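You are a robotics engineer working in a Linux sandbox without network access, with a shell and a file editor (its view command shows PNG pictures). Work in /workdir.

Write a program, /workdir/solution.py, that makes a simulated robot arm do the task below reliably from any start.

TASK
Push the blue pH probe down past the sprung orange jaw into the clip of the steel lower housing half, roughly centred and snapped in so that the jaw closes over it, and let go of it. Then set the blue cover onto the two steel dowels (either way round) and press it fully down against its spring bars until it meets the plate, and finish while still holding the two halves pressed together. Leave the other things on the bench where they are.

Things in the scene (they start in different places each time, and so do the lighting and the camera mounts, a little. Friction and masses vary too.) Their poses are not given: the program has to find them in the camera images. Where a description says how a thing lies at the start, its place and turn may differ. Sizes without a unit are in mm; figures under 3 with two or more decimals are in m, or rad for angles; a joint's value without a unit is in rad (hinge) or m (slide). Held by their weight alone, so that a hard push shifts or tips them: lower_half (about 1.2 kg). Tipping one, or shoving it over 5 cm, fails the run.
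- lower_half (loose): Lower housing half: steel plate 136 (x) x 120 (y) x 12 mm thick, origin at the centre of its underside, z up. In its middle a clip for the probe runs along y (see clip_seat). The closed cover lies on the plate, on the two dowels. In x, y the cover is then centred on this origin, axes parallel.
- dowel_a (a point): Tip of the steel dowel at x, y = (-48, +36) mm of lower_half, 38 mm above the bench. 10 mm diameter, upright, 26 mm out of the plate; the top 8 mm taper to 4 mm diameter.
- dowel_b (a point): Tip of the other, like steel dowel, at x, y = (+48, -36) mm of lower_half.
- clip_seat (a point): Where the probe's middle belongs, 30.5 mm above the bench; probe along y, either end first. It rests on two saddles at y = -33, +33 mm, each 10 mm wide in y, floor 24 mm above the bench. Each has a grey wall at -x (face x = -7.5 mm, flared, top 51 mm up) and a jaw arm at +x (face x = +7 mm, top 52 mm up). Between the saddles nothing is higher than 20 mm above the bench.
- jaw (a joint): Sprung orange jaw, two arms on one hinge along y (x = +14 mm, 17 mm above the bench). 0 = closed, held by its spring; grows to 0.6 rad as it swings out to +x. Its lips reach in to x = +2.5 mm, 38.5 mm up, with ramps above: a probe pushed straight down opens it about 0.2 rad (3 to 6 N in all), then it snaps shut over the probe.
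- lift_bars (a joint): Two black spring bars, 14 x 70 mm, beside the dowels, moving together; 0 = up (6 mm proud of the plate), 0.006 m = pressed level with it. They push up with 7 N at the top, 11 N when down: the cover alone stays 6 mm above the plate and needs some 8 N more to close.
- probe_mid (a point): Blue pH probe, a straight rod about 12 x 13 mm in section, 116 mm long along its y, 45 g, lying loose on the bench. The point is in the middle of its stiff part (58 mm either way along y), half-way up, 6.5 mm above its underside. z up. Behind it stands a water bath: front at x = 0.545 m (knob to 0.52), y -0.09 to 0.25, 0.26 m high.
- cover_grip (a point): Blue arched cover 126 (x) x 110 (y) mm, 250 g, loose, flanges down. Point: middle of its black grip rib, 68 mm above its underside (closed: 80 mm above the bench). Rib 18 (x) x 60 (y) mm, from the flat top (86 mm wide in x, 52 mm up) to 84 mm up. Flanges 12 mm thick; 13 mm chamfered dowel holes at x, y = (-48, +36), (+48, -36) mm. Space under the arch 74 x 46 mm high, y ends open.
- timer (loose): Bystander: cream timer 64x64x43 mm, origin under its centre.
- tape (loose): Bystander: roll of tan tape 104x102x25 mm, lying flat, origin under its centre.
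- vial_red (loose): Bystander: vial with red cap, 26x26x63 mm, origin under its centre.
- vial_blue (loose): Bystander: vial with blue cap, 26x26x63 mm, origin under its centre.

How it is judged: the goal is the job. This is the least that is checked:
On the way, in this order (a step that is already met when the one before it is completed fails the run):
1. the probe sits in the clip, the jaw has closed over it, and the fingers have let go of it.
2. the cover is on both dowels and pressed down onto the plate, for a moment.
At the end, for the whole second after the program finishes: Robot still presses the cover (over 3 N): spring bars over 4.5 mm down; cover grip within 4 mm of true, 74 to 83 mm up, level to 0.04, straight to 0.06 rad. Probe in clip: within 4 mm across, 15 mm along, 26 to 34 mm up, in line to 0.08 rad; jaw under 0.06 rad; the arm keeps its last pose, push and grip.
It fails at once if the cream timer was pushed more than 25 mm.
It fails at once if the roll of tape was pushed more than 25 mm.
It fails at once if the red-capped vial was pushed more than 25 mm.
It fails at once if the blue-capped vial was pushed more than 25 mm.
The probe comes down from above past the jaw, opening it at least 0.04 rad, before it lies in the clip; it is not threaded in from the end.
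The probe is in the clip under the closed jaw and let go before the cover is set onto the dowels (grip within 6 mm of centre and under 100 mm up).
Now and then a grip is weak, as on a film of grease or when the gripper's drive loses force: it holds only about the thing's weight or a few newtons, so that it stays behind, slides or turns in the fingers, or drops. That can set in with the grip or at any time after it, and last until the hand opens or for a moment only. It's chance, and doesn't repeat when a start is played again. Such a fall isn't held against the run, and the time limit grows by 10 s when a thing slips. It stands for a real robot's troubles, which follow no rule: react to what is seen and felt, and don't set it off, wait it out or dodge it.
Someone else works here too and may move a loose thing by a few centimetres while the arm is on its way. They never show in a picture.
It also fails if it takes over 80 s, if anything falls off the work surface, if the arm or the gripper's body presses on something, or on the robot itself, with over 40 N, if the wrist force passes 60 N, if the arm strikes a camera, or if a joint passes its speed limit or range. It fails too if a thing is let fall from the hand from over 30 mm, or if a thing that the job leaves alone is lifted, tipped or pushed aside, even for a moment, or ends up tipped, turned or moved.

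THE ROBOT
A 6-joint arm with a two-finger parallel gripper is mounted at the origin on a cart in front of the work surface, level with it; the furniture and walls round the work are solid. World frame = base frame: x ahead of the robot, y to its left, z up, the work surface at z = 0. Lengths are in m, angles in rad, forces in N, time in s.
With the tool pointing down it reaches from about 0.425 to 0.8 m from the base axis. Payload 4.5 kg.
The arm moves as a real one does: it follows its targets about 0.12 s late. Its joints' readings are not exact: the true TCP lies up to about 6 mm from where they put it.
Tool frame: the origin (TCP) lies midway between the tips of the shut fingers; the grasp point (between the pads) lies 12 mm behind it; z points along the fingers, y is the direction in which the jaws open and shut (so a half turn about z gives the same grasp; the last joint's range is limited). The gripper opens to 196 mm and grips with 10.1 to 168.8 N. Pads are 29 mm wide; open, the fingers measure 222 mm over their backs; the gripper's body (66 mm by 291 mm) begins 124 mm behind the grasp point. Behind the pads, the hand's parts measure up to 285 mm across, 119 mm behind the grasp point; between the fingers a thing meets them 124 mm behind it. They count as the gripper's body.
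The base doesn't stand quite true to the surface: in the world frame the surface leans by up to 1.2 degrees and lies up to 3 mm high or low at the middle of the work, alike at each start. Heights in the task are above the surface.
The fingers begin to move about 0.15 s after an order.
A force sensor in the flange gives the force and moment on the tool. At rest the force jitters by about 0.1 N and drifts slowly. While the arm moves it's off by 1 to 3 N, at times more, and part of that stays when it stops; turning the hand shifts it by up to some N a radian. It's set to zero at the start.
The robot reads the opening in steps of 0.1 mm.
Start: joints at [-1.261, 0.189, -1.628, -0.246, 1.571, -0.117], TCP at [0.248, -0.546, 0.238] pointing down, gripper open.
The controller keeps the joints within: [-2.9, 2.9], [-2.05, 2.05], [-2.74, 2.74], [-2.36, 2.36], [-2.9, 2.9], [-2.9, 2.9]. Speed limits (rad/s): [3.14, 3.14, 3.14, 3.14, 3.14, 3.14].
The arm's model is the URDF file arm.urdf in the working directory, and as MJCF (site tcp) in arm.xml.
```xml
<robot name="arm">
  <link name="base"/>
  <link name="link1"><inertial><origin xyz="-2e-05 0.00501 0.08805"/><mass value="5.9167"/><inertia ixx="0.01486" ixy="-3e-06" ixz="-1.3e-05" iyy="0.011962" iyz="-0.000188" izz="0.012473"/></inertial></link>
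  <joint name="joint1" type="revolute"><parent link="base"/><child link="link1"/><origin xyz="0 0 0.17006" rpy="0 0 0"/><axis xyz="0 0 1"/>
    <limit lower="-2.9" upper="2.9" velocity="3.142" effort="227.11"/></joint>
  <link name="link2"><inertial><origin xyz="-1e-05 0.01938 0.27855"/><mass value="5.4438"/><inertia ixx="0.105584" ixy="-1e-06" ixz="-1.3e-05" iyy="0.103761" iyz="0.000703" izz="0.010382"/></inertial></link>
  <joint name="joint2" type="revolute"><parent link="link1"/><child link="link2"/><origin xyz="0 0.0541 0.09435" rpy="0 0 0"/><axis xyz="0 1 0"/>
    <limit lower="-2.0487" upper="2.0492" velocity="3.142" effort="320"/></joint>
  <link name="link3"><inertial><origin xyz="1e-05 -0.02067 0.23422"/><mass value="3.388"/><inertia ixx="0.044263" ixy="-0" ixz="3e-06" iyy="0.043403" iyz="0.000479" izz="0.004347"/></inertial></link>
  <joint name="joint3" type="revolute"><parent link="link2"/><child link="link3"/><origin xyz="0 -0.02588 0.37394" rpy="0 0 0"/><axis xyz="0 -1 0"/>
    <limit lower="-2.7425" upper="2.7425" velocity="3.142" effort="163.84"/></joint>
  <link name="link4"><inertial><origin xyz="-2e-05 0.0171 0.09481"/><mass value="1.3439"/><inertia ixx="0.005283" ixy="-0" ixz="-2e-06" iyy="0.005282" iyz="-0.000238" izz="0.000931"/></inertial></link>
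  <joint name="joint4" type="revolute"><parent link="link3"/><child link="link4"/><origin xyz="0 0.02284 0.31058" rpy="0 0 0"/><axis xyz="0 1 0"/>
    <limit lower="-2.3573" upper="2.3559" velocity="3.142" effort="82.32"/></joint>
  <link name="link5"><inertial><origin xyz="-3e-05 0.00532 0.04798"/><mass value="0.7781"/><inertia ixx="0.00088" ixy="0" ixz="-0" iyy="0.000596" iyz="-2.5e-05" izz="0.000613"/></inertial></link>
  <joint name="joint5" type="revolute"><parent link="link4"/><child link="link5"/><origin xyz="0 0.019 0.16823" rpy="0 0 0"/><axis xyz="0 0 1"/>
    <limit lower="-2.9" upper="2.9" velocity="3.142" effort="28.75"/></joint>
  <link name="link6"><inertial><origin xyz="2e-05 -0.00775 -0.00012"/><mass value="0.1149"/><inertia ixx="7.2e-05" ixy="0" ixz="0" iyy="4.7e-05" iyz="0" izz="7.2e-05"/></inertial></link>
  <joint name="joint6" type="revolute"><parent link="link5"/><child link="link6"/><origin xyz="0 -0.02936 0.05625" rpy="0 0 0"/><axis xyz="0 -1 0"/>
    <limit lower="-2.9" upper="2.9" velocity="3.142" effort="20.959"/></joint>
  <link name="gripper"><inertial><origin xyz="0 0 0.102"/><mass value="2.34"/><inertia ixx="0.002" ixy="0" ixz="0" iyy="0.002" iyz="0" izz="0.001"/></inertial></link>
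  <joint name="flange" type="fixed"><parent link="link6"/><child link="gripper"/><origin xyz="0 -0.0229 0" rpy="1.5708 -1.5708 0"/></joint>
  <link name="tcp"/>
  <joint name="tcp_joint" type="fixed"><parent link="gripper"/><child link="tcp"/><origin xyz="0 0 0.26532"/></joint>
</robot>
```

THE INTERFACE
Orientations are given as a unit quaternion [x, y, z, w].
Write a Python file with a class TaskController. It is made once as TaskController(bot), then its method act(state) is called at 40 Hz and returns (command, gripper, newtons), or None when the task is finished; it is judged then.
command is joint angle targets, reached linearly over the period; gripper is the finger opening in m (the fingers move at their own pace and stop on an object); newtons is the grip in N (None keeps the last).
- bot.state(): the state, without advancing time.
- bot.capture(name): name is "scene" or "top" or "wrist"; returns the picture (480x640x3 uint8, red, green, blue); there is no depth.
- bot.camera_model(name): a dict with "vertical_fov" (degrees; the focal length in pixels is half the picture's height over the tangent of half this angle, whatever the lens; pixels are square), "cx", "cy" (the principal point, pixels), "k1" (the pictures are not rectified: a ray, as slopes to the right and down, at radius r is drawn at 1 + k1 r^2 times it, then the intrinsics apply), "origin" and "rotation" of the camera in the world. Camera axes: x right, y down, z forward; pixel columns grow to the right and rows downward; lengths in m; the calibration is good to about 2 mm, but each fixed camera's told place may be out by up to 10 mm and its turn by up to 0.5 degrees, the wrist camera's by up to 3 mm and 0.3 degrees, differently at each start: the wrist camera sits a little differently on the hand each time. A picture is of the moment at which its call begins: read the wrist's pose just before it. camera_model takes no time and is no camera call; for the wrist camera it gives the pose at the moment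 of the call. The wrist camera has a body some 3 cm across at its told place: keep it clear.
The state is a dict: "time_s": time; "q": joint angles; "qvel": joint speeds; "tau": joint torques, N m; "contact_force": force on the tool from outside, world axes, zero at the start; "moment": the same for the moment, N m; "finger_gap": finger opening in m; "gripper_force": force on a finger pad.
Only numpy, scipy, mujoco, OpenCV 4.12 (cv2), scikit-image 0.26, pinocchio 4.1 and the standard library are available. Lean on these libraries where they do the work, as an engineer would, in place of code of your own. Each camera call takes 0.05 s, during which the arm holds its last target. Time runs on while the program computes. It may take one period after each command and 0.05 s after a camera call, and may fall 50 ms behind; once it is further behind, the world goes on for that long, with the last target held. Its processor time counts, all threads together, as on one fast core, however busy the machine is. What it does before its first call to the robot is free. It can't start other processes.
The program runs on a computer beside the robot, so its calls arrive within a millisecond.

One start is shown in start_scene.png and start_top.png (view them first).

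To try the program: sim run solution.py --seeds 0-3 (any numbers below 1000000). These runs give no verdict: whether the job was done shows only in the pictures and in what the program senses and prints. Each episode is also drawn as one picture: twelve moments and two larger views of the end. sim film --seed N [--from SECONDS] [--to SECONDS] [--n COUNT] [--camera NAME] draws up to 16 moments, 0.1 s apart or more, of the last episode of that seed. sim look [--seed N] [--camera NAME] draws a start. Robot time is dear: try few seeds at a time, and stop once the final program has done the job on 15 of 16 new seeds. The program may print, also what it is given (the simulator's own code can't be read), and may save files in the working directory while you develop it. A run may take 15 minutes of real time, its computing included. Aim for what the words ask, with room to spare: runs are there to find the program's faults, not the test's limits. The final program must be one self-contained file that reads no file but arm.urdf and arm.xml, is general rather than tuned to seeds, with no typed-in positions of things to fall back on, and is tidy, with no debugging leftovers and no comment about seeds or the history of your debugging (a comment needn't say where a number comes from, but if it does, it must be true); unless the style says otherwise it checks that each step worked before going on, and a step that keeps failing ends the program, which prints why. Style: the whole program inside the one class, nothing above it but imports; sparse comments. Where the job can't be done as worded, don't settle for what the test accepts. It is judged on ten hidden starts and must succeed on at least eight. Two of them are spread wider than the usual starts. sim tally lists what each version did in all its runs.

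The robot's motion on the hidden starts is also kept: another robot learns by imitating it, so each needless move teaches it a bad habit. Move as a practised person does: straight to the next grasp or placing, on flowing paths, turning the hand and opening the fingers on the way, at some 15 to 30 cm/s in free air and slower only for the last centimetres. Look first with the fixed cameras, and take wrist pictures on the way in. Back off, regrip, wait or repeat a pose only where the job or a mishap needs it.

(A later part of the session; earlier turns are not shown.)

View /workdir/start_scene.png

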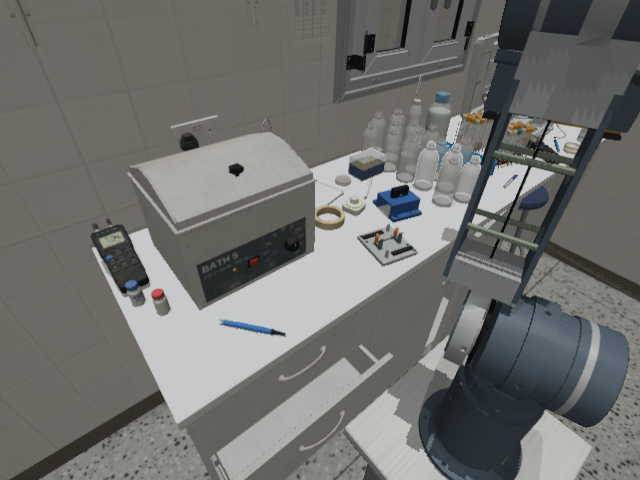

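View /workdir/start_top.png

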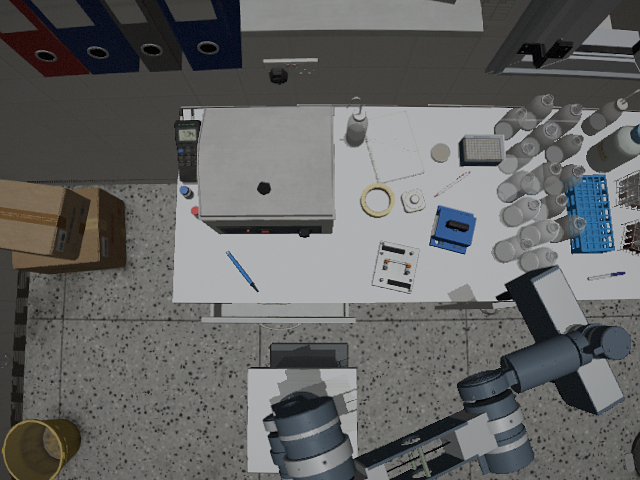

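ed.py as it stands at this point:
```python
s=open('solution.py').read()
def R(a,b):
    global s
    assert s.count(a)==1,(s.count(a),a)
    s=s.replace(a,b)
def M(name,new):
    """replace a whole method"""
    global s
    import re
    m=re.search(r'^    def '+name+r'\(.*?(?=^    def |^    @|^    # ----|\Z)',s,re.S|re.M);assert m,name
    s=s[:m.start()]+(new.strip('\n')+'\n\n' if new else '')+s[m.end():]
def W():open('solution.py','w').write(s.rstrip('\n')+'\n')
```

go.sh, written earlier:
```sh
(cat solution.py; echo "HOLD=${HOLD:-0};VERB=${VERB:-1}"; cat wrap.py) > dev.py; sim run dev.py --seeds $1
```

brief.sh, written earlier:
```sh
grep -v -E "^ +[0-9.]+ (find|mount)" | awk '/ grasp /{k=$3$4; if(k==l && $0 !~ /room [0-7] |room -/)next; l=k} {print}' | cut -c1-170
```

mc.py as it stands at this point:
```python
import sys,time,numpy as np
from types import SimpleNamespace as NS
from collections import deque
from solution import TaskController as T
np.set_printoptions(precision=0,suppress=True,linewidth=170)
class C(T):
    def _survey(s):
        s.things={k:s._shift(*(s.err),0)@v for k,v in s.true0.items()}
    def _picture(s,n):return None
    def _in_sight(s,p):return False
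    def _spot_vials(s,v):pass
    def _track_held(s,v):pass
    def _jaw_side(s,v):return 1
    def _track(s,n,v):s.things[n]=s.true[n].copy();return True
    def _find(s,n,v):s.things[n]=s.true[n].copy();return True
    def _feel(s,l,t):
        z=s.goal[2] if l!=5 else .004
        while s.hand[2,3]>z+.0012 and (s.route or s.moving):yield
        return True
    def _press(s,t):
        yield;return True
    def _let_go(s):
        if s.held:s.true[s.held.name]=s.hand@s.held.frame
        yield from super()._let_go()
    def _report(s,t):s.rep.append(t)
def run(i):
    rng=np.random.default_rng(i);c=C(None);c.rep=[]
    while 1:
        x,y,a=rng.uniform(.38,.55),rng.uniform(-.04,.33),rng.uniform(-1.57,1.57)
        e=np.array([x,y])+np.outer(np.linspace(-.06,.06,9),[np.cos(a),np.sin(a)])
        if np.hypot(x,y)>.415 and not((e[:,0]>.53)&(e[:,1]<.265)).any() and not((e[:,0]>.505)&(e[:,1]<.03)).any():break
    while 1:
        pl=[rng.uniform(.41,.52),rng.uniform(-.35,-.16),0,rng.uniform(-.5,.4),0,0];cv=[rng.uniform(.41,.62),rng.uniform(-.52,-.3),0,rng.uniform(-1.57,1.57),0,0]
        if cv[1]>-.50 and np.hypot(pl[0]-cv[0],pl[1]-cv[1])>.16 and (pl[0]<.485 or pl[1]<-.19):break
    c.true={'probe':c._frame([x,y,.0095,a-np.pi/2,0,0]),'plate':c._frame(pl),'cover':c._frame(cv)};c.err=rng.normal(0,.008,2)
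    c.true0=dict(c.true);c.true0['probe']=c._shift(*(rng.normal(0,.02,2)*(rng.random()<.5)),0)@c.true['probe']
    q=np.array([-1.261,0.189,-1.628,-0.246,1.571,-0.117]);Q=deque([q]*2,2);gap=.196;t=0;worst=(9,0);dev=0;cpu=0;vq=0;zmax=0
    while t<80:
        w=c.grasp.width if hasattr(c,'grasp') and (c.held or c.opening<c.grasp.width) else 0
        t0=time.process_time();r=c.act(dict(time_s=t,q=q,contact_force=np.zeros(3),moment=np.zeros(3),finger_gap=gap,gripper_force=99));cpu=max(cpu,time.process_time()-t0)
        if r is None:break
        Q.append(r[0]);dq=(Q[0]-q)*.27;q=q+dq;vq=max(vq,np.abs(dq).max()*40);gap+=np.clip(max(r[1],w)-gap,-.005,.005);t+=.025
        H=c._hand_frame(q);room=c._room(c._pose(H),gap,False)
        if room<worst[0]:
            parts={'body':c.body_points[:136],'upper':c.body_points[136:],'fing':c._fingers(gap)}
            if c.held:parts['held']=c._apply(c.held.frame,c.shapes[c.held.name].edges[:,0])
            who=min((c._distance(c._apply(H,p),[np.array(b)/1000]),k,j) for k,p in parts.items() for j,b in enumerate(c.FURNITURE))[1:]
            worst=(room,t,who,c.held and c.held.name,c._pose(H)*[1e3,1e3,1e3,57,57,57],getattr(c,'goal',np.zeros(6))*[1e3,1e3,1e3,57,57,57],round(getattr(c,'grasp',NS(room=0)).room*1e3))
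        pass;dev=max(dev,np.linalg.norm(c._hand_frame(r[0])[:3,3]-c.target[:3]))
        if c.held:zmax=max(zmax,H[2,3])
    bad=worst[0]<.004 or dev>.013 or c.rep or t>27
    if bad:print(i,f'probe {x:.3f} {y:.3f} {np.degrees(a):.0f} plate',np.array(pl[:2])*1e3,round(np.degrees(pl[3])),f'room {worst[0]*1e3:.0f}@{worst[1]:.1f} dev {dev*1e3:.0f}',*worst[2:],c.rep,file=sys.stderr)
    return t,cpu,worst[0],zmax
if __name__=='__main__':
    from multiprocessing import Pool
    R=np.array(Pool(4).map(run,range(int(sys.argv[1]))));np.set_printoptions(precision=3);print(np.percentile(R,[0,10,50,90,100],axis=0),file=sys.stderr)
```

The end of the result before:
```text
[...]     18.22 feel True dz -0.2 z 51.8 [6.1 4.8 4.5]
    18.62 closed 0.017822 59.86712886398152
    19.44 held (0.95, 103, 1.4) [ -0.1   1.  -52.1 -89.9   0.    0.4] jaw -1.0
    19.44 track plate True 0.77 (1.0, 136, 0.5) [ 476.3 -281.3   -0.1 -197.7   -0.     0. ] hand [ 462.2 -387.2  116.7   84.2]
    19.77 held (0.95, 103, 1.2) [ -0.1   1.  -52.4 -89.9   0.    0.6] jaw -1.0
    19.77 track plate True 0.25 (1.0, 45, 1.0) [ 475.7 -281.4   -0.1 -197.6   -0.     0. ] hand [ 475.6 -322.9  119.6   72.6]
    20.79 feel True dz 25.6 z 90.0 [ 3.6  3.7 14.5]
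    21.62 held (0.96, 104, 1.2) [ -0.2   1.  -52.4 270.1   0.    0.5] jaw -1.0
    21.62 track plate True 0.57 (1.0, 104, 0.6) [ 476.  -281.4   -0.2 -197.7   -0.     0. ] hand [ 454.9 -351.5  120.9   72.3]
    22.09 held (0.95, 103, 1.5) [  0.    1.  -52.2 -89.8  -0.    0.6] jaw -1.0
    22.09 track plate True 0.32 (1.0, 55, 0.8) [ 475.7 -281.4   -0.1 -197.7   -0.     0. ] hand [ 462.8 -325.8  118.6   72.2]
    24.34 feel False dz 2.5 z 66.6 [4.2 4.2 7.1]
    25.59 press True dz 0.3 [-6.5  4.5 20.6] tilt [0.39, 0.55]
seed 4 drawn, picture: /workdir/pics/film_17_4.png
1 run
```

```bash
cd /workdir; python - <<'E'
from ed import *
R('''                if name == "probe" and self._seated():
                    break
''','')
R("if not stopped or height < 0.005:","if not stopped or height < 0.003:")
R('''        if view and not (self._track("probe", view) and self._seated()):
            return "the probe is not down in the clip"
''','''        if view and not self.grasp.in_place and self._track("probe", view):
            if not self._in_place("probe") or self._on_plate("probe")[2, 3] > self.SEAT_Z + 0.0035:
                return "the probe is not down in the clip"
''')
M('_seated','''
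    def _on_plate(self, name):
        return np.linalg.inv(self.things["plate"]) @ self.things[name]

    def _in_place(self, name):
        """Whether the thing lies over its place on the lower half and needs only pushing down."""
        frame = self._on_plate(name)
        x, y, z = np.abs(frame[:3, 3])
        if name == "probe":
            return x < 0.006 and y < 0.023 and abs(frame[0, 1]) < 0.1
        return max(x, y) < 0.004 and z < 0.026 and abs(frame[0, 1]) < 0.05
''')
R('''        off = self.target - goal
        if self.grasp.perched and np.linalg.norm(off[:2]) < 0.004 and np.abs(off[3:]).max() < 0.04:
            self.goal, self.grasp.perched = goal, False
            self.route = [(self._off(goal, 0, self.STAGES[stage]["way"][-1][1]), 0.012)]
''','''        if in_place:
            self.goal, depth = goal, self.STAGES[stage]["way"][-1][1]
            self.route = [(np.r_[goal[:2], self.target[2], goal[3:]], 0.02), (self._off(goal, 0, depth), 0.012)]
''')
R("def _carry(self, stage):","def _carry(self, stage, in_place):")
R('self._carry("clip")','self._carry("clip", self.grasp.in_place)')
R('''        for _ in range(3):
            trouble = yield from self._carry("dowels")''','''        for attempt in range(3):
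            trouble = yield from self._carry("dowels", self.grasp.in_place and attempt == 0)''')
R('''        turn = self._choose_turn(name, self.held.frame, self.target)[1]
''','''        turn = self._choose_turn(name, self.held.frame, self.target)[1]
        if in_place:
            turn = (0.0 if (self.hand @ self.held.frame)[:3, 0] @ self.things["plate"][:3, 0] > 0 else np.pi), 0.0
''')
R('''        thing = self.things[name]
        kinds, leans = [(False, 0.0, 0.0)], [0.0, 0.12, -0.12, 0.24]
        if name == "probe":
''','''        thing, in_place = self.things[name], self._in_place(name)
        kinds, leans = [(False, 0.0, 0.0)], [0.0, 0.12, -0.12, 0.24]
        if name == "probe" and in_place:
            frame = self._on_plate(name)
            frame[1, 3], frame[2, 3] = np.clip(frame[1, 3], -0.007, 0.007), np.clip(frame[2, 3], self.SEAT_Z, 0.04)
            thing = self.things["plate"] @ frame
        elif name == "probe":
''')
R('''            grasp = self._grasp(name, *option, perched)
''','''            grasp = self._grasp(name, thing, *option)
            grasp.perched, grasp.in_place = perched, in_place
''')
R("def _grasp(self, name, by_ends, skew, along, lean, turn, perched):","def _grasp(self, name, thing, by_ends, skew, along, lean, turn):")
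R("self._pose(self.things[name] @ local)","self._pose(thing @ local)")
R(", along=along, perched=perched)",", along=along)")
R("np.r_[here[:2], 0.165, here[3], 0, 0], 0.035, 0)","np.r_[here[:2], 0.17 if name == \"probe\" else 0.21, here[3], 0, 0], 0.04, 0)")
R("if not looks and not seen or detours > 4:","if not seen and len(looks) <= (0 if self.held else 1) or detours > 4:")
R('''        for spot in self._blobs(view, shape.colour, shape.rest + shape.level, shape.area):
            guess = self._shift(*spot[:2], shape.rest + self.BENCH_HIGHEST)
            if best[0] > 0.65 and np.linalg.norm(guess[:2, 3] - best[1][:2, 3]) < 0.08:
                continue
            match = self._match(shape, view, clear, guess, 0.06 if name == "plate" else 0.03, np.arange(30) * np.pi / 30)
            best = max(best, match, key=lambda m: m[0])
''','''        reach, turns = 0.06 if name == "plate" else 0.03, np.arange(30) * np.pi / 30
        for height in shape.rest + np.array([self.BENCH_HIGHEST, 0.03] if view.wrist else [self.BENCH_HIGHEST]):
            for spot in self._blobs(view, shape.colour, height + shape.level, shape.area):
                if best[0] < 0.65 or view.wrist or np.linalg.norm(spot[:2] - best[1][:2, 3]) > 0.08:
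                    match = self._match(shape, view, clear, self._shift(*spot[:2], height), reach, turns)
                    best = max(best, match, key=lambda m: m[0])
''')
W()
E
cat solution.py
```

```text
import itertools
from collections import deque
from types import SimpleNamespace

import cv2
import mujoco
import numpy as np
from scipy.spatial.transform import Rotation


class TaskController:
    """Clips the pH probe into the lower housing half, then presses the cover on.

    Frames are 4x4 matrices; a pose is (x, y, z, yaw, pitch, roll). The hand frame sits at
    the TCP, z up the fingers, x towards the wrist camera. Boxes are (low, high) corners in mm.
    The job is one generator that yields once per control period.
    """

    DT = 0.025
    FREE_SPEED, TURN_SPEED = 0.28, 1.6
    TRIES = 5
    PROBE_WIDTH, PROBE_LENGTH, PROBE_HALF = 0.012, 0.116, 0.0065
    SEAT_Z, PLATE_Z, ROOF_Z, RIB_WIDTH = 0.0305, 0.012, 0.052, 0.018
    BENCH_HIGHEST = 0.003
    PRESS_FORCE = 22.0
    FLIP = np.diag([1.0, -1.0, -1.0])

    # The last stretch to each goal. way: legs of (back, up, speed); looks: distances from the
    # goal at which to take wrist pictures; feel: height from which on contact is expected.
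    STAGES = {
        "probe": dict(way=[(0.03, 0.12, 0.28), (0.008, 0.055, 0.16), (0, 0.024, 0.1), (0, 0.01, 0.04),
                           (0, 0.003, 0.014), (0, -0.012, 0.007)], looks=(0.2, 0.12, 0.06), feel=0.012),
        "clip": dict(way=[(0.012, 0.085, 0.28), (0, 0.05, 0.13), (0, 0.028, 0.07), (0, 0.005, 0.025),
                          (0, -0.004, 0.012)], looks=(0.16, 0.1, 0.062), feel=0.03),
        "cover": dict(way=[(0.03, 0.085, 0.28), (0, 0.055, 0.14), (0, 0.02, 0.1), (0, 0.008, 0.04),
                           (0, 0.003, 0.016), (0, -0.01, 0.008)], looks=(0.13, 0.085, 0.055), feel=0.01),
        "dowels": dict(way=[(0.075, 0.056, 0.28), (0.025, 0.054, 0.16), (0, 0.048, 0.1), (0, 0.033, 0.05),
                            (0, 0.008, 0.024), (0, 0.001, 0.012)], looks=(0.13, 0.075), feel=0.034),
    }

    DETOURS = [{}, dict(bow=0.03), dict(arch=0.18), dict(bow=0.06), dict(bow=0.04, arch=0.18), dict(height=0.18),
               dict(lane=0.42), dict(bow=0.06, height=0.18), dict(lane=0.42, height=0.18)]

    BATH = [(545, -90, 0), (900, 250, 260)]
    KNOB = [(520, -45, 0), (545, 20, 120)]
    BOTTLES = [(410, -900, 0), (900, -585, 165)]
    FURNITURE = [BATH, KNOB, BOTTLES]
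    FITTINGS = [[(-53, 31, 0), (-43, 41, 38)], [(43, -41, 0), (53, -31, 38)],
                [(-18, 28, 0), (18, 38, 52)], [(-18, -38, 0), (18, -28, 52)]]
    SHAPES = {
        "plate": dict(colour="dark", level=0.017, rest=0.0, lowest=-0.01, support=0.86, area=(500, 12000),
                      boxes=[[(41, -17, 12), (55, 53, 18)], [(-55, -53, 12), (-41, 17, 18)]], gaps=[]),
        "cover": dict(colour="blue", level=0.04, rest=0.0, lowest=-0.006, support=0.75, area=(4000, 40000),
                      boxes=[[(33, -55, 0), (63, 55, 12)], [(-63, -55, 0), (-33, 55, 12)],
                             [(37, -55, 12), (43, 55, 52)], [(-43, -55, 12), (-37, 55, 52)],
                             [(-43, -54.7, 46), (43, 54.7, 51.5)]],
                      gaps=[[(-9, -30, 52), (9, 30, 82)]]),
        "probe": dict(colour="blue", level=0.0, rest=0.0065, lowest=0.016, support=0.75, area=(500, 3500),
                      boxes=[[(-5.5, -56.7, -1), (5.5, 56.7, 1)]], gaps=[]),
    }

    def __init__(self, bot):
        cv2.setNumThreads(1)
        self.bot = bot
        self.model = mujoco.MjModel.from_xml_path("arm.xml")
        self.data = mujoco.MjData(self.model)
        self.shapes = {name: self._shape(**spec) for name, spec in self.SHAPES.items()}
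        self.body_points = np.vstack(
            [self._wire([(-33, -146, 131), (33, 146, 240)]),
             self._wire([(50, -35, 228), (87, 1, 264)]),
             self._wire([(-45, -45, 240), (45, 45, 370)])])
        self.finger_points = self._wire([(-14.5, 0, 0), (14.5, 13, 131)])
        self.weights = np.hanning(20)[1:-1] / np.hanning(20).sum()
        self.mount_fix = np.eye(4)
        self.things, self.height_doubt, self.vials = {}, {}, {}
        self.held, self.jaw_side = None, 0
        self.route, self.catch_up = [], 0
        self.wrenches = deque(maxlen=10)
        self.opening, self.grip = 0.196, 30.0
        self.command = None
        self.script = self._job()

    def act(self, state):
        self.state = state
        self.hand = self._hand_frame(state["q"])
        self.force = np.array(state["contact_force"])
        self.wrenches.append(np.r_[self.force, state["moment"]])
        if self.command is None:
            self.command = np.array(state["q"])
            self._halt(self._pose(self.hand))
        try:
            next(self.script)
        except StopIteration:
            return None
        except RuntimeError as reason:
            print(f"Stopped: {reason}")
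            return None
        for _ in range(1 + self.catch_up):
            self._advance()
        self.catch_up = 0
        joints = np.clip(self._joints(self._frame(self.target)), *self._joint_range(0.02))
        step = joints - self.command
        self.command = self.command + step / max(1.0, np.abs(step).max() / (2.8 * self.DT))
        return self.command, self.opening, self.grip

    # ---- the job

    def _job(self):
        self._survey()
        yield from self._glance("probe", self._apply(self.things["plate"], self.shapes["plate"].corners.mean(1)))
        for name, place in (("probe", self._clip_probe), ("cover", self._close_cover)):
            for _ in range(self.TRIES):
                trouble = (yield from self._pick(name)) or (yield from place())
                if not trouble:
                    break
                self._report(trouble)
                yield from self._find_again(name)
            else:
                raise RuntimeError(f"the {name} failed {self.TRIES} times, last: {trouble}")
        print("Probe clipped in, cover pressed down.")

    def _survey(self):
        top = self._picture("top")
        self._calibrate_mount(self._picture("wrist"))
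        for name in self.shapes:
            if not (self._find(name, top) or self._find(name, self._picture("scene"))):
                raise RuntimeError(f"the {name} is not to be seen")
        self._spot_vials(top)

    def _glance(self, name, points):
        """Sets off for a thing and pictures the lower half in passing, once `points` come into sight."""
        grasp = self._choose_grasp(name)
        self.route = self._travel(self._legs(grasp.pose, name)[0][0])
        while self.route and self.hand[1, 3] < points[:, 1].max() + 0.08:
            if self.hand[2, 3] > 0.105:
                self.opening = grasp.opening
            if self.hand[2, 3] > 0.08 and self._in_sight(points):
                view = yield from self._picture_on_the_move()
                self._track("plate", view)
                return view
            yield
        return None

    def _pick(self, name):
        """Grips the thing; returns what went wrong, if anything."""
        self.grasp = self._choose_grasp(name)
        self.opening, self.grip = self.grasp.opening, 35.0 if name == "probe" else 60.0

        def look(view):
            if not self._track(name, view):
                return None
            self._spot_vials(view)
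            self.grasp = self._choose_grasp(name, self.grasp)
            self.opening = self.grasp.opening
            return self.grasp.pose

        trouble = yield from self._approach(self.grasp.pose, name, look)
        if trouble:
            return f"{trouble} on the way to the {name}"
        grasp, tare = self.grasp, self._tare()
        if grasp.perched:
            self.route = [(self.goal, 0.014)]
        if (yield from self._feel(4.0, tare)):
            self._halt_at(self.hand[2, 3] + (0.0014 if name == "probe" else 0.0008))
            # Fingertips that still rub would jam as they close.
            for _ in range(16):
                yield
                if self.force[2] - tare[2] < 6.0:
                    break
        self.route = [(self.lead - [grasp.draw, 0, 0, 0, 0, 0], 0.06)]
        gap = yield from self._close()
        if abs(gap - grasp.width) < 0.004 and self.state["gripper_force"] < 0.5 * self.grip:
            self._report(f"the grip on the {name} is weak, gripping again")
            yield from self._let_go()
            gap = yield from self._close()
        if abs(gap - grasp.width) > 0.004:
            return f"the fingers closed to {gap * 1000:.0f} mm on the {name}"
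        self.held = SimpleNamespace(name=name, frame=self._shift(0, 0, -0.0007) @ grasp.frame)
        return None

    def _report(self, text):
        print(f"{self.state['time_s']:.1f} s: {text}")

    def _clip_probe(self):
        if self.grasp.along:
            yield from self._lay_in_the_open()
            return "the probe was hemmed in and had to be moved into the open first"
        trouble = yield from self._carry("clip", self.grasp.in_place)
        if trouble:
            return trouble
        tare = self._tare()
        for limit in (11.0, 17.0, 24.0):
            stopped = yield from self._feel(limit, tare)
            height = self.hand[2, 3] - self.goal[2]
            if not stopped or height < 0.003:
                break
            self._halt_at(self.hand[2, 3] - 0.001)
            self.route = [(self._off(self.goal, 0, -0.004), 0.012)]
        self._halt_at(self.hand[2, 3])
        self.things["probe"] = self.hand @ self.held.frame
        yield from self._let_go()
        if not stopped or not -0.0025 < height < 0.005:
            return "the probe did not come to rest on the saddles"
        self.height_doubt["probe"] = 0.015
        view = yield from self._glance("cover", self._apply(self.things["probe"], np.array([[0, -0.06, 0], [0, 0.06, 0]])))
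        if view and not self.grasp.in_place and self._track("probe", view):
            if not self._in_place("probe") or self._on_plate("probe")[2, 3] > self.SEAT_Z + 0.0035:
                return "the probe is not down in the clip"
        return None

    def _lay_in_the_open(self):
        """Carries the probe to the free strip before the bath, pointing at it."""
        lean = self._pose(self.hand)[4:]
        spots = [np.r_[self.BATH[0][0] / 1000 - 0.115, y, self.target[2], 0, lean] for y in (0.21, 0.15, 0.27)]
        spot = max(spots, key=lambda pose: min(self._room(pose, 0.12), 0.02))
        self.route = self._travel(self._off(spot, 0, 0.1)) + [(self._off(spot, 0, 0.012), 0.12)]
        yield from self._settle()

    def _on_plate(self, name):
        return np.linalg.inv(self.things["plate"]) @ self.things[name]

    def _in_place(self, name):
        """Whether the thing lies over its place on the lower half and needs only pushing down."""
        frame = self._on_plate(name)
        x, y, z = np.abs(frame[:3, 3])
        if name == "probe":
            return x < 0.006 and y < 0.023 and abs(frame[0, 1]) < 0.1
        return max(x, y) < 0.004 and z < 0.026 and abs(frame[0, 1]) < 0.05

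    def _close_cover(self):
        for attempt in range(3):
            trouble = yield from self._carry("dowels", self.grasp.in_place and attempt == 0)
            if trouble:
                return trouble
            tare = self._tare()
            yield from self._feel(14.0, tare)
            if self.hand[2, 3] - self.goal[2] < 0.012 and (yield from self._press(tare)):
                return None
            self._halt_at(self.hand[2, 3] + 0.002)
            if not self._holding():
                return "the cover slipped out of the fingers"
            self._report("the cover did not go down, looking again")
        raise RuntimeError("the cover does not go down on the dowels")

    def _press(self, tare):
        """Presses, tilting the cover until it bears evenly; true if it is then steadily down."""
        self._halt_at(max(self.target[2], self.hand[2, 3] - 0.001))
        cover, tilt, steady = self._frame(self.target) @ self.held.frame, np.zeros(3), 0
        for tick in range(int(5 / self.DT)):
            force, moment = np.split(self.wrenches[-1] - tare, 2)
            flange = self._apply(self.hand, np.array([0, 0, 0.26532]))
            moment = (moment + np.cross(flange - cover[:3, 3], force)) * [1, 1, 0]
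            error = self.PRESS_FORCE - force[2]
            cover[2, 3] -= self.DT * (0.0003 * error + 0.0006 * max(0, error - 10))
            tilt = np.clip(tilt + 0.03 * self.DT * moment, -0.04, 0.04)
            tilted = cover.copy()
            tilted[:3, :3] = Rotation.from_rotvec(tilt).as_matrix() @ cover[:3, :3]
            self._halt(self._pose(tilted @ np.linalg.inv(self.held.frame)))
            even = np.linalg.norm(moment) < 0.3 or tick * self.DT > 2.5
            steady = steady + 1 if abs(error) < 3 and even else 0
            if steady > 10:
                return self.hand[2, 3] - self.goal[2] < 0.005 and self._holding()
            yield
        return False

    def _carry(self, stage, in_place):
        """Brings the held thing over its place on the lower half."""
        name = self.held.name
        turn = self._choose_turn(name, self.held.frame, self.target)[1]
        if in_place:
            turn = (0.0 if (self.hand @ self.held.frame)[:3, 0] @ self.things["plate"][:3, 0] > 0 else np.pi), 0.0

        def look(view):
            self._track_held(view)
            if not self._track("plate", view):
                return None
            self.jaw_side = self.jaw_side or self._jaw_side(view)
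            return self._place_pose(name, self.held.frame, turn)

        goal = self._place_pose(name, self.held.frame, turn)
        if in_place:
            self.goal, depth = goal, self.STAGES[stage]["way"][-1][1]
            self.route = [(np.r_[goal[:2], self.target[2], goal[3:]], 0.02), (self._off(goal, 0, depth), 0.012)]
            return None
        trouble = yield from self._approach(goal, stage, look)
        return trouble and f"{trouble} while carrying the {name}"

    def _holding(self):
        return self.state["finger_gap"] > self.grasp.width - 0.004

    def _close(self):
        self.opening = max(0.0, self.grasp.width - 0.03)
        gaps = deque(maxlen=14)
        for _ in range(80):
            yield
            gaps.append(self.state["finger_gap"])
            firm = self.state["gripper_force"] > 0.8 * self.grip and np.ptp(list(gaps)[-3:]) < 0.0003
            if len(gaps) > 6 and firm or len(gaps) == gaps.maxlen and np.ptp(gaps) < 0.0003:
                break
        return gaps[-1]

    def _let_go(self):
        self.held = None
        self.opening = self.grasp.width + 0.02
        for _ in range(30):
            if self.state["finger_gap"] > self.grasp.width + 0.006:
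                break
            yield

    def _find_again(self, name):
        """After a mishap: frees the hand, rises and looks for the thing."""
        self._halt(self.target)
        if self.held:
            self.things[name] = self.hand @ self.held.frame
            if self._holding():
                yield from self._set_down()
        yield from self._let_go()
        self.opening = max(self.opening, self.grasp.opening)
< truncated lines 319-720 >
...elf.catch_up = 1
        return self._picture("wrist")

    def _digest(self, view, image):
        """Adds the colour maps, and the mask of what the hand leaves open to view."""
        view.open = self._open_mask(view)
        image = image[:len(view.open)]
        pixels = image[::8, ::8].reshape(-1, 3)
        white = np.median(pixels[pixels.min(1) >= np.percentile(pixels.min(1), 92)], axis=0)
        red, green, blue = (image[..., i] * np.float32(white.mean() / white[i]) for i in range(3))
        grey = (red + green + blue) / 3
        surround = cv2.morphologyEx(grey, cv2.MORPH_CLOSE, np.ones((45, 45) if view.wrist else (11, 11), np.uint8),
                                    borderType=cv2.BORDER_CONSTANT, borderValue=255)
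        blueness = blue - red
        if view.wrist:
            # The opening removes the thin guard prongs beyond the probe's stiff part.
            blueness = cv2.morphologyEx(blueness, cv2.MORPH_OPEN, cv2.getStructuringElement(cv2.MORPH_ELLIPSE, (7, 7)))
        is_blue = blueness > 0.08 * (blue + red) + 6
        darkness = np.clip((0.85 - grey / (surround + 1)) / 0.45, 0, 1) * ~is_blue
        view.levels = {"blue": blueness, "dark": -grey, "red": red - blue}
        view.masks = {"blue": is_blue.astype(np.float32), "dark": darkness,
                      "red": (red > 1.5 * np.maximum(green, blue) + 10).astype(np.float32)}
        return view

    def _project(self, view, points):
        local = (points - view.frame[:3, 3]) @ view.frame[:3, :3]
        ray = local[..., :2] / np.maximum(local[..., 2:], 0.01)
        square = np.minimum((ray * ray).sum(-1, keepdims=True), 1.2)
        return ray * (1 + view.k1 * square) * view.focal + view.centre

    def _ground(self, view, pixels, height):
        drawn = ray = (pixels - view.centre) / view.focal
        for _ in range(5):
            ray = drawn / (1 + view.k1 * (ray * ray).sum(-1, keepdims=True))
        ray = np.c_[ray, np.ones(len(ray))] @ view.frame[:3, :3].T
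        return view.frame[:3, 3] + ray * (height - view.frame[2, 3]) / ray[:, 2:]

    def _in_sight(self, points):
        view = self._camera("wrist")
        return self._sample(cv2.erode(self._open_mask(view), np.ones((9, 9), np.uint8)), self._project(view, points)[None]).all()

    def _open_mask(self, view):
        """The part of the picture that the robot itself does not hide."""
        if not view.wrist:
            mask, cube = np.ones((480, 640), np.uint8), self._corners([(-55,) * 3, (55,) * 3])
            links = [np.vstack([a + cube, b + cube]) for a, b in itertools.pairwise(view.joints[3:])]
            self._paint(mask, [self._project(view, part) for part in links + [self._apply(view.hand, self.body_points)]], 0)
            return mask
        edge = self._project(view, self._apply(view.hand, np.array([0.033, -0.017, 0.131])))
        mask = np.ones((int(edge[1]) - 2, 640), np.uint8)
        fingers = np.array([self._corners(box) for box in self._finger_boxes(view.gap, 100)])
        self._paint(mask, self._project(view, self._apply(view.hand, fingers)), 0)
        return cv2.erode(mask, np.ones((5, 7), np.uint8))

    @staticmethod
    def _paint(image, hulls, value):
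        for hull in hulls:
            cv2.fillConvexPoly(image, cv2.convexHull(np.round(hull * 16).astype(np.int32)), value, shift=4)

    def _silhouette(self, shape, corners, size):
        image = np.zeros(size, np.uint8)
        self._paint(image, corners[:shape.solid], 1)
        self._paint(image, corners[shape.solid:], 0)
        return image

    @staticmethod
    def _sample(image, pixels, how=cv2.INTER_NEAREST):
        return cv2.remap(image, pixels.astype(np.float32), None, how)

    def _blobs(self, view, colour, height, areas):
        """Centres of the patches of a colour on the bench whose area, in mm^2, is within `areas`."""
        _, _, stats, centres = cv2.connectedComponentsWithStats((view.masks[colour] > 0.4) & view.open)
        if len(stats) < 2:
            return []
        spots, right, below = (self._ground(view, centres[1:] + step, height) for step in ([0, 0], [1, 0], [0, 1]))
        area = stats[1:, 4] * np.linalg.norm(np.cross(right - spots, below - spots), axis=1) * 1e6
        x, y = spots[:, 0], spots[:, 1]
        in_bath = (x > 0.535) & (y > -0.09) & (y < 0.24)
        on_bench = (x > 0.32) & (x < 0.76) & (y > -0.62) & (y < 0.45) & ~in_bath
        return spots[on_bench & (area > areas[0]) & (area < areas[1])]

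    def _spot_vials(self, view):
        for colour in ("red", "blue"):
            for spot in self._blobs(view, colour, 0.058, (300, 1000)):
                across, along, _ = np.abs(self._apply(np.linalg.inv(self.things["probe"]), spot))
                known = self.vials.get(colour, spot[:2])
                if spot[1] > 0 and (across > 0.025 or along > 0.075) and np.linalg.norm(spot[:2] - known) < 0.05:
                    self.vials[colour] = spot[:2]

    def _find(self, name, view):
        """Looks for the thing anywhere in the picture."""
        shape, best = self.shapes[name], (0.42, None)
        clear = self._without(view, "cover", self.things["cover"]) if name == "probe" else view.open
        reach, turns = 0.06 if name == "plate" else 0.03, np.arange(30) * np.pi / 30
        for height in shape.rest + np.array([self.BENCH_HIGHEST, 0.03] if view.wrist else [self.BENCH_HIGHEST]):
            for spot in self._blobs(view, shape.colour, height + shape.level, shape.area):
                if best[0] < 0.65 or view.wrist or np.linalg.norm(spot[:2] - best[1][:2, 3]) > 0.08:
                    match = self._match(shape, view, clear, self._shift(*spot[:2], height), reach, turns)
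                    best = max(best, match, key=lambda m: m[0])
        if best[1] is None:
            return False
        self.things[name], self.height_doubt[name] = best[1], 0.03 if view.wrist else 0.008
        return not view.wrist or self._track(name, view)

    def _without(self, view, name, frame):
        """The open part of the picture, less what the named thing covers."""
        clear = view.open.copy()
        self._paint(clear, self._project(view, self._apply(frame, self.shapes[name].corners)), 0)
        return cv2.erode(clear, np.ones((7, 7), np.uint8))

    def _track(self, name, view):
        """Updates a thing on the bench from a wrist picture, near where it was last seen."""
        shape, doubt = self.shapes[name], self.height_doubt[name]
        clear = self._without(view, self.held.name, view.hand @ self.held.frame) if self.held else view.open
        match = self._match(shape, view, clear, self.things[name], 0.06, np.arange(-5, 6) * 0.09)[1]
        best, tilt = None, 0.15 if name == "cover" and doubt > 0.02 else 1e-4
        for guess in (match, self.things[name]):
            fit = self._fit(shape, view, clear, guess, [0.02, 0.02, doubt, tilt, tilt, 0.2], int(12 + 400 * doubt))
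            if fit and (fit.height_doubt > 0.005 or fit.frame[2, 3] < shape.lowest):
                # A partly hidden thing looks small and so too low, which the fingers must not trust.
                if fit.height_doubt <= 0.005:
                    guess = self._shift(0, 0, min(0, shape.rest + self.BENCH_HIGHEST - guess[2, 3])) @ guess
                fit = self._fit(shape, view, clear, guess, [0.02, 0.02, 1e-4, 1e-4, 1e-4, 0.2], 12)
                if fit:
                    fit.height_doubt = doubt
            if fit and fit.support > shape.support and fit.count > 36 and (not best or fit.support > best.support + 0.02):
                best = fit
        if best:
            self.things[name], self.height_doubt[name] = best.frame, np.hypot(best.height_doubt, 0.001)
        return best is not None

    def _jaw_side(self, view):
        """+1 if the orange jaw shows on the +x side of the lower half's frame, -1 if opposite, else 0."""
        spots = np.array(list(itertools.product((-1, 1), (0.006, 0.008, 0.01), (-0.033, 0.033))))
        points = np.c_[spots[:, 0] * spots[:, 1], spots[:, 2], np.full(len(spots), 0.048)]
        pixels = self._project(view, self._apply(self.things["plate"], points))[None]
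        vote = np.maximum(self._sample(view.levels["red"], pixels)[0], 0) @ spots[:, 0]
        return np.sign(vote) * (abs(vote) > 80)

    def _track_held(self, view):
        """Measures how the thing sits in the hand, trying first what a firm grip allows."""
        if self.held.name == "cover":
            spreads = [0.002, 0.01, 0.002, 0.02, 1e-4, 0.02], [0.002, 0.02, 0.03, 0.2, 1e-4, 0.02]
        elif self.grasp.by_ends:
            spreads = ([0.005, 0.001, 0.0003, 1e-4, 1e-4, 0.1],)
        else:
            spreads = ([0.003, 0.02, 0.0003, 1e-4, 1e-4, 0.01],)
        for spread in spreads:
            fit = self._fit(self.shapes[self.held.name], view, view.open, view.hand @ self.held.frame, spread, 24)
            if fit and fit.support > 0.75 and fit.count > 15:
                self.held.frame = np.linalg.inv(view.hand) @ fit.frame
                return

    def _calibrate_mount(self, view):
        """Corrects the wrist camera's told place by where it sees the fingertips."""
        shape = self._shape(self._finger_boxes(view.gap, 30), [], 0.0015, colour="dark")
        fit = self._fit(shape, view, np.ones_like(view.open), view.hand, [0.003, 0.003, 0.003, 1e-4, 1e-4, 0.005], 12, 0.1)
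        if fit and fit.support > 0.5:
            self.mount_fix = np.linalg.inv(fit.frame) @ view.hand

    def _match(self, shape, view, clear, guess, reach, turns):
        """Template search over x, y and yaw in a plan view of the picture: (score, frame)."""
        step, half = 0.002, 48
        wide = half + int(reach / step)
        origin = np.r_[guess[:2, 3], guess[2, 3] + shape.level]
        axis = np.arange(-wide, wide + 1) * step
        pixels = self._project(view, origin + np.dstack([*np.meshgrid(axis, axis), np.zeros((len(axis),) * 2)]))
        plan = (2 * self._sample(view.masks[shape.colour], pixels) - 1) * self._sample(clear, pixels)
        shifts = axis[half:-half]
        bias = 0.5 * np.hypot(*np.meshgrid(shifts, shifts))
        eye, best = view.frame[:3, 3], (-np.inf, None)
        for turn in turns:
            frame = guess @ self._frame([0, 0, 0, turn, 0, 0])
            rays = self._apply(frame, shape.corners) - eye
            flat = eye + rays * (origin[2] - eye[2]) / rays[..., 2:]
            inside = self._silhouette(shape, (flat - origin)[..., :2] / step + half, (2 * half + 1,) * 2)
            rim = cv2.dilate(inside, np.ones((9, 9), np.uint8)) - inside
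            template = (inside / inside.sum() - rim / rim.sum()).astype(np.float32) / 2
            _, score, _, (i, j) = cv2.minMaxLoc(cv2.matchTemplate(plan, template, cv2.TM_CCORR) - bias)
            if score > best[0]:
                best = score, self._shift(shifts[i], shifts[j], 0) @ frame
        return best

    def _fit(self, shape, view, clear, guess, spread, search, blur=1.0):
        """Fits the shape's outline to the picture's edges; None if too little of it shows.

        `spread` is the guess's uncertainty in its own x, y, z and turns about them; `blur` is
        how many pixels the outline as a whole may swell or shrink.
        """
        frame, moved, spread = guess, np.zeros(7), np.r_[spread, blur]
        for search in (search, search, 4, 3):
            points, normals, pixels = self._outline(shape, view, clear, frame)
            if len(points) < 8:
                return None
            errors, found = self._edge_offsets(view, shape.colour, clear, pixels, normals, search)
            if found.sum() < 8:
                return None
            points, normals, pixels, errors = points[found], normals[found], pixels[found], errors[found]
            nudges = [np.tile(axis, (len(points), 1)) for axis in np.eye(3)] + [np.cross(axis, points) for axis in np.eye(3)]
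            slopes = (self._project(view, self._apply(frame, points + 1e-5 * np.array(nudges))) - pixels) / 1e-5
            jacobian = np.c_[(slopes * normals).sum(-1).T, np.ones(len(points))]
            errors, weights = errors - moved[6], np.ones(len(points))
            for _ in range(4):
                weighted = jacobian.T * weights
                covariance = np.linalg.inv(weighted @ jacobian + np.diag(spread ** -2))
                step = covariance @ (weighted @ errors - moved / spread ** 2)
                residuals = errors - jacobian @ step
                weights = 1 / (1 + (residuals / (0.2 * search)) ** 2)
            moved += step
            frame = frame @ self._frame(np.r_[step[:3], step[5:2:-1]])
        count = np.sum(np.abs(residuals) < 1.5)
        return SimpleNamespace(frame=frame, support=count / len(found), count=count, height_doubt=covariance[2, 2] ** 0.5)

    def _outline(self, shape, view, clear, frame):
        """The shape's visible outline: model points, outward picture normals and pixels."""
        points, along, face_a, face_b = shape.edges.transpose(1, 0, 2)
        sight = points - self._apply(np.linalg.inv(frame), view.frame[:3, 3])
        rim = (sight * face_a).sum(1) * (sight * face_b).sum(1) < 0
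        rim &= np.abs((sight * along).sum(1)) < 0.9 * np.linalg.norm(sight, axis=1)
        points, outward = points[rim], (face_a + face_b)[rim]
        trio = np.array([points, points + 1e-4 * along[rim], points + 1e-4 * outward])
        pixels, ahead, outside = self._project(view, self._apply(frame, trio))
        normals = (ahead - pixels)[:, ::-1] * [1, -1]
        normals *= np.sign((normals * (outside - pixels)).sum(1, keepdims=True))
        normals /= np.linalg.norm(normals, axis=1, keepdims=True) + 1e-12
        drawn = self._silhouette(shape, self._project(view, self._apply(frame, shape.corners)), clear.shape)
        sides = pixels[:, None] + normals[:, None] * [[-2.5], [2.5]]
        keep = (self._sample(drawn, sides) == [1, 0]).all(1) & self._sample(clear, sides).all(1)
        return points[keep], normals[keep], pixels[keep]

    def _edge_offsets(self, view, colour, clear, pixels, normals, search):
        """Distance along each normal to where the colour ends, and whether it does."""
        offsets = np.arange(-search - 2, search + 2.25, 0.5)
        lines = pixels[:, None] + normals[:, None] * offsets[:, None]
        level = self._sample(view.levels[colour], lines, cv2.INTER_LINEAR)
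        mask, clear = self._sample(view.masks[colour], lines), self._sample(clear, lines)
        before, drop, after = (level[:, i:i - 8] - level[:, i + 4:i - 4] for i in (1, 2, 3))
        strength = drop / (25 - level[:, 4:-4]) if colour == "dark" else drop * (mask[:, :-8] > mask[:, 8:])
        strength = strength * ((drop >= before) & (drop > after)) * clear[:, :-8] * clear[:, 8:]
        best = np.arange(len(pixels)), np.argmax(strength / (1 + (offsets[4:-4] / search) ** 2), axis=1)
        between = 0.25 * (after - before) / np.maximum(2 * drop - before - after, 1e-3)
        return (offsets[4:-4] + between)[best], strength[best] > 0.12
```

```bash
cd /workdir; python - <<'E'
from ed import *
R("best[1], 0.03 if view.wrist else 0.008","best[1], 0.03")
R('''        self._spot_vials(top)
''','''        self.height_doubt = {"plate": 0.008, "cover": 0.008, "probe": 0.0005}
        self._spot_vials(top)
''')
W()
E
sed -i 's/s.things={k:s._shift/s.height_doubt={};s.things={k:s._shift/' mc.py; OMP_NUM_THREADS=1 python mc.py 40 2>&1 | sort | uniq -c | tail -8; INJ=b sh go.sh 3 | sh brief.sh | grep -v -E "held|track (plate|cover) True"; HOLD=1 sh go.sh 40-43 | grep -E "seed|peaks|feel|press|s: |Stop|BIG|Trace|Error|saved|0.00 grasp"
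```

```text
      1  [15.063  0.005  0.007  0.12 ]
      1  [16.35   0.019  0.017  0.12 ]
      1  [17.635  0.047  0.027  0.18 ]
      1  [18.375  0.056  0.042  0.18 ]]
      1 23 probe 0.498 0.197 -67 plate [ 423. -226.] 15 room -1@5.3 dev 7 ('held', 0) probe [492. 197.   9. -21. -12.   0.] [ 429. -224.   28.  105.  -12.   -0.] 12 []
     40 Probe clipped in, cover pressed down.
      1 [[14.5    0.005 -0.001  0.12 ]
seed 3: ran (33.9 s, 0.35 s of it while the program computed)
  peaks (forces smoothed over 0.04 s; joint_speed as a share of its limit): {'wrist_N': 20.83, 'joint_speed': 0.72}; upsets: ['probe was moved 25 mm at 2.2 s']
  printed:
    8.2 s: a slip while carrying the probe
    22.4 s: a bump while carrying the cover
    Probe clipped in, cover pressed down.
    saved r12
    0.00 grasp probe side [454.9  78.3   5.  -24.5  -8.    0. ] skew 0.2 al 0.0 room 16 open 44 draw 0 cpu 0.012
    2.64 track probe True 0.41 None [452.4  95.8   9.5  51.9   0.   -0. ] hand [393.  -35.5 148.8 -32.6]
    3.22 track probe True 0.67 (0.79, 69, 0.1) [442.6 102.4   9.5  51.9  -0.    0. ] hand [427.6  99.9 117.1 -26.7]
    3.64 track probe True 0.54 (0.92, 58, 0.1) [442.5 102.5   9.5  51.8   0.    0. ] hand [439.  104.2  59.2 -26.6]
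    5.19 feel True dz 0.2 z 5.2 [-3.6  0.6  5.8]
    5.67 closed 0.012194 34.99120473861694
    7.44 track plate False 0.11 (1.0, 22, 1.4) [ 478.5 -301.2   -1.9    2.1    0.     0. ] hand [ 439.1 -183.6  107.    54.8]
    7.82 INJECT probe
    9.72 track probe True 0.84 (0.98, 96, 2.9) [ 473.1 -309.4   40.7    2.3   -0.     0. ] hand [ 477.3 -340.1  170.5   92.5]
    9.85 track probe True 0.87 (0.97, 95, 2.1) [ 473.1 -309.4   40.7    2.4   -0.     0. ] hand [ 477.3 -340.9  170.3   92.5]
    12.10 track probe True 0.73 (0.99, 82, 2.3) [ 474.1 -310.8   40.7    2.3   -0.     0. ] hand [ 472.1 -280.6  152.2  -82.5]
    12.57 track probe True 0.58 (0.98, 65, 2.5) [ 474.2 -311.3   40.7    2.4    0.     0. ] hand [ 473.8 -298.7   91.3  -87.7]
    13.88 feel False dz 1.1 z 37.9 [ 0.1 -1.  -0.4]
    14.22 closed 0.015812 35.001878981529444
    15.65 feel True dz 2.1 z 30.1 [ 1.7  0.9 11.2]
    15.85 grasp cover side [ 551.4 -458.3   55.   -84.     0.     0. ] skew 0.0 al 0.0 room 79 open 44 draw 0 cpu 0.000
    18.62 feel True dz 0.9 z 50.6 [-1.   0.9  5.3]
    19.02 closed 0.017822 59.86107531817652
    21.70 INJECT cover
    23.35 feel True dz 46.7 z 110.9 [-3.2 -2.   3.8]
    24.90 track plate False 0.28 (0.25, 34, 1.3) [ 475.2 -299.5   -0.1    2.1    0.     0. ] hand [ 477.7 -342.   210.    92.2]
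    27.00 feel False dz 1.4 z 87.1 [-2.3 -2.2  0.7]
    27.38 closed 0.017822 64.37311801543274
    28.80 track plate False 0.21 (1.0, 25, 1.3) [ 475.4 -299.6   -0.2    2.1    0.     0. ] hand [ 477.3 -347.2  122.4   92.1]
    31.05 feel False dz 2.5 z 70.5 [-4.9  0.7  7. ]
    32.60 press True dz -1.0 [-6.3  3.6 20.9] tilt [-14.1, 1.15]
seed 3 drawn, picture: /workdir/pics/film_18_3.png
1 run
seed 40: ran (21.58 s, 0.23 s of it while the program computed)
  peaks (forces smoothed over 0.04 s; joint_speed as a share of its limit): {'wrist_N': 20.37, 'joint_speed': 0.55}
    Probe clipped in, cover pressed down.
    saved r15
    0.00 grasp probe side [460.7 236.2   4.  -36.   -4.    0. ] skew 0.0 al 0.0 room 26 open 38 draw 0 cpu 0.004
    5.68 feel True dz 0.4 z 4.4 [-4.3 -1.4  7.5]
    10.68 feel True dz 1.4 z 26.6 [-2.4  1.3 12.4]
    13.83 feel True dz 1.7 z 51.7 [-2.2  1.3  6.7]
    18.01 feel False dz 2.4 z 67.2 [-2.8  1.9  6.8]
    19.28 press True dz 0.1 [-6.4  3.4 20.5] tilt [-0.95, 0.88]
seed 41: ran (20.83 s, 0.36 s of it while the program computed)
  peaks (forces smoothed over 0.04 s; joint_speed as a share of its limit): {'wrist_N': 28.51, 'joint_speed': 0.52}; upsets: ['probe was moved 15 mm at 2.4 s']
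    Probe clipped in, cover pressed down.
    saved r13
    0.00 grasp probe ends [433.6 135.8   3.    0.    0.    0. ] skew 0.0 al 0.0 room 24 open 142 draw 0 cpu 0.016
    5.26 feel True dz 0.5 z 3.5 [-4.2 -3.2  9.1]
    9.13 feel True dz 3.7 z 26.5 [-2.1  0.6 11.2]
    9.46 feel True dz 3.6 z 26.4 [-4.8  2.1 18.7]
    9.83 feel True dz 3.5 z 26.3 [-8.4  3.3 26.9]
    12.86 feel True dz 1.4 z 52.7 [-2.3  0.3  6.8]
    17.28 feel False dz 2.5 z 67.7 [-3.9  0.5  7.8]
    18.53 press True dz 0.1 [-8.   3.9 20.6] tilt [-1.35, 0.52]
seed 42: ran (23.19 s, 0.22 s of it while the program computed)
  peaks (forces smoothed over 0.04 s; joint_speed as a share of its limit): {'wrist_N': 20.78, 'joint_speed': 0.61}
    Probe clipped in, cover pressed down.
    saved r14
    0.00 grasp probe side [419.1 182.1   3.  -30.    0.    0. ] skew 0.0 al 0.0 room 35 open 38 draw 0 cpu 0.000
    5.27 feel True dz 1.1 z 4.1 [-6.7 -0.2 12.3]
    10.34 feel True dz -1.4 z 23.6 [-5.4  1.8 12.3]
    14.37 feel True dz 1.2 z 50.6 [-1.1  2.3  5.9]
    19.37 feel False dz 2.5 z 67.2 [-5.1  1.5  7.3]
    20.89 press True dz -0.3 [-7.1  4.8 20.5] tilt [-1.48, 1.11]
seed 43: ran (20.71 s, 0.26 s of it while the program computed)
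  peaks (forces smoothed over 0.04 s; joint_speed as a share of its limit): {'wrist_N': 20.63, 'joint_speed': 0.52}
    Probe clipped in, cover pressed down.
    saved r16
    0.00 grasp probe ends [459.  -11.4   4.  -18.   -4.    0. ] skew 0.0 al 0.0 room 18 open 142 draw 0 cpu 0.024
    4.88 feel True dz -0.7 z 3.3 [-3.1  0.6  4.9]
    8.68 feel True dz 1.5 z 27.1 [-4.5  3.  12.2]
    12.03 feel True dz 1.8 z 51.8 [-2.7  2.1  5.3]
    17.01 feel False dz 2.5 z 67.9 [-4.2 -2.3  7.1]
    18.41 press True dz -0.5 [-6.1  3.2 20.6] tilt [-1.61, 0.99]
seed 40 drawn, picture: /workdir/pics/film_22_40.png
seed 41 drawn, picture: /workdir/pics/film_22_41.png
seed 42 drawn, picture: /workdir/pics/film_22_42.png
seed 43 drawn, picture: /workdir/pics/film_22_43.png
```

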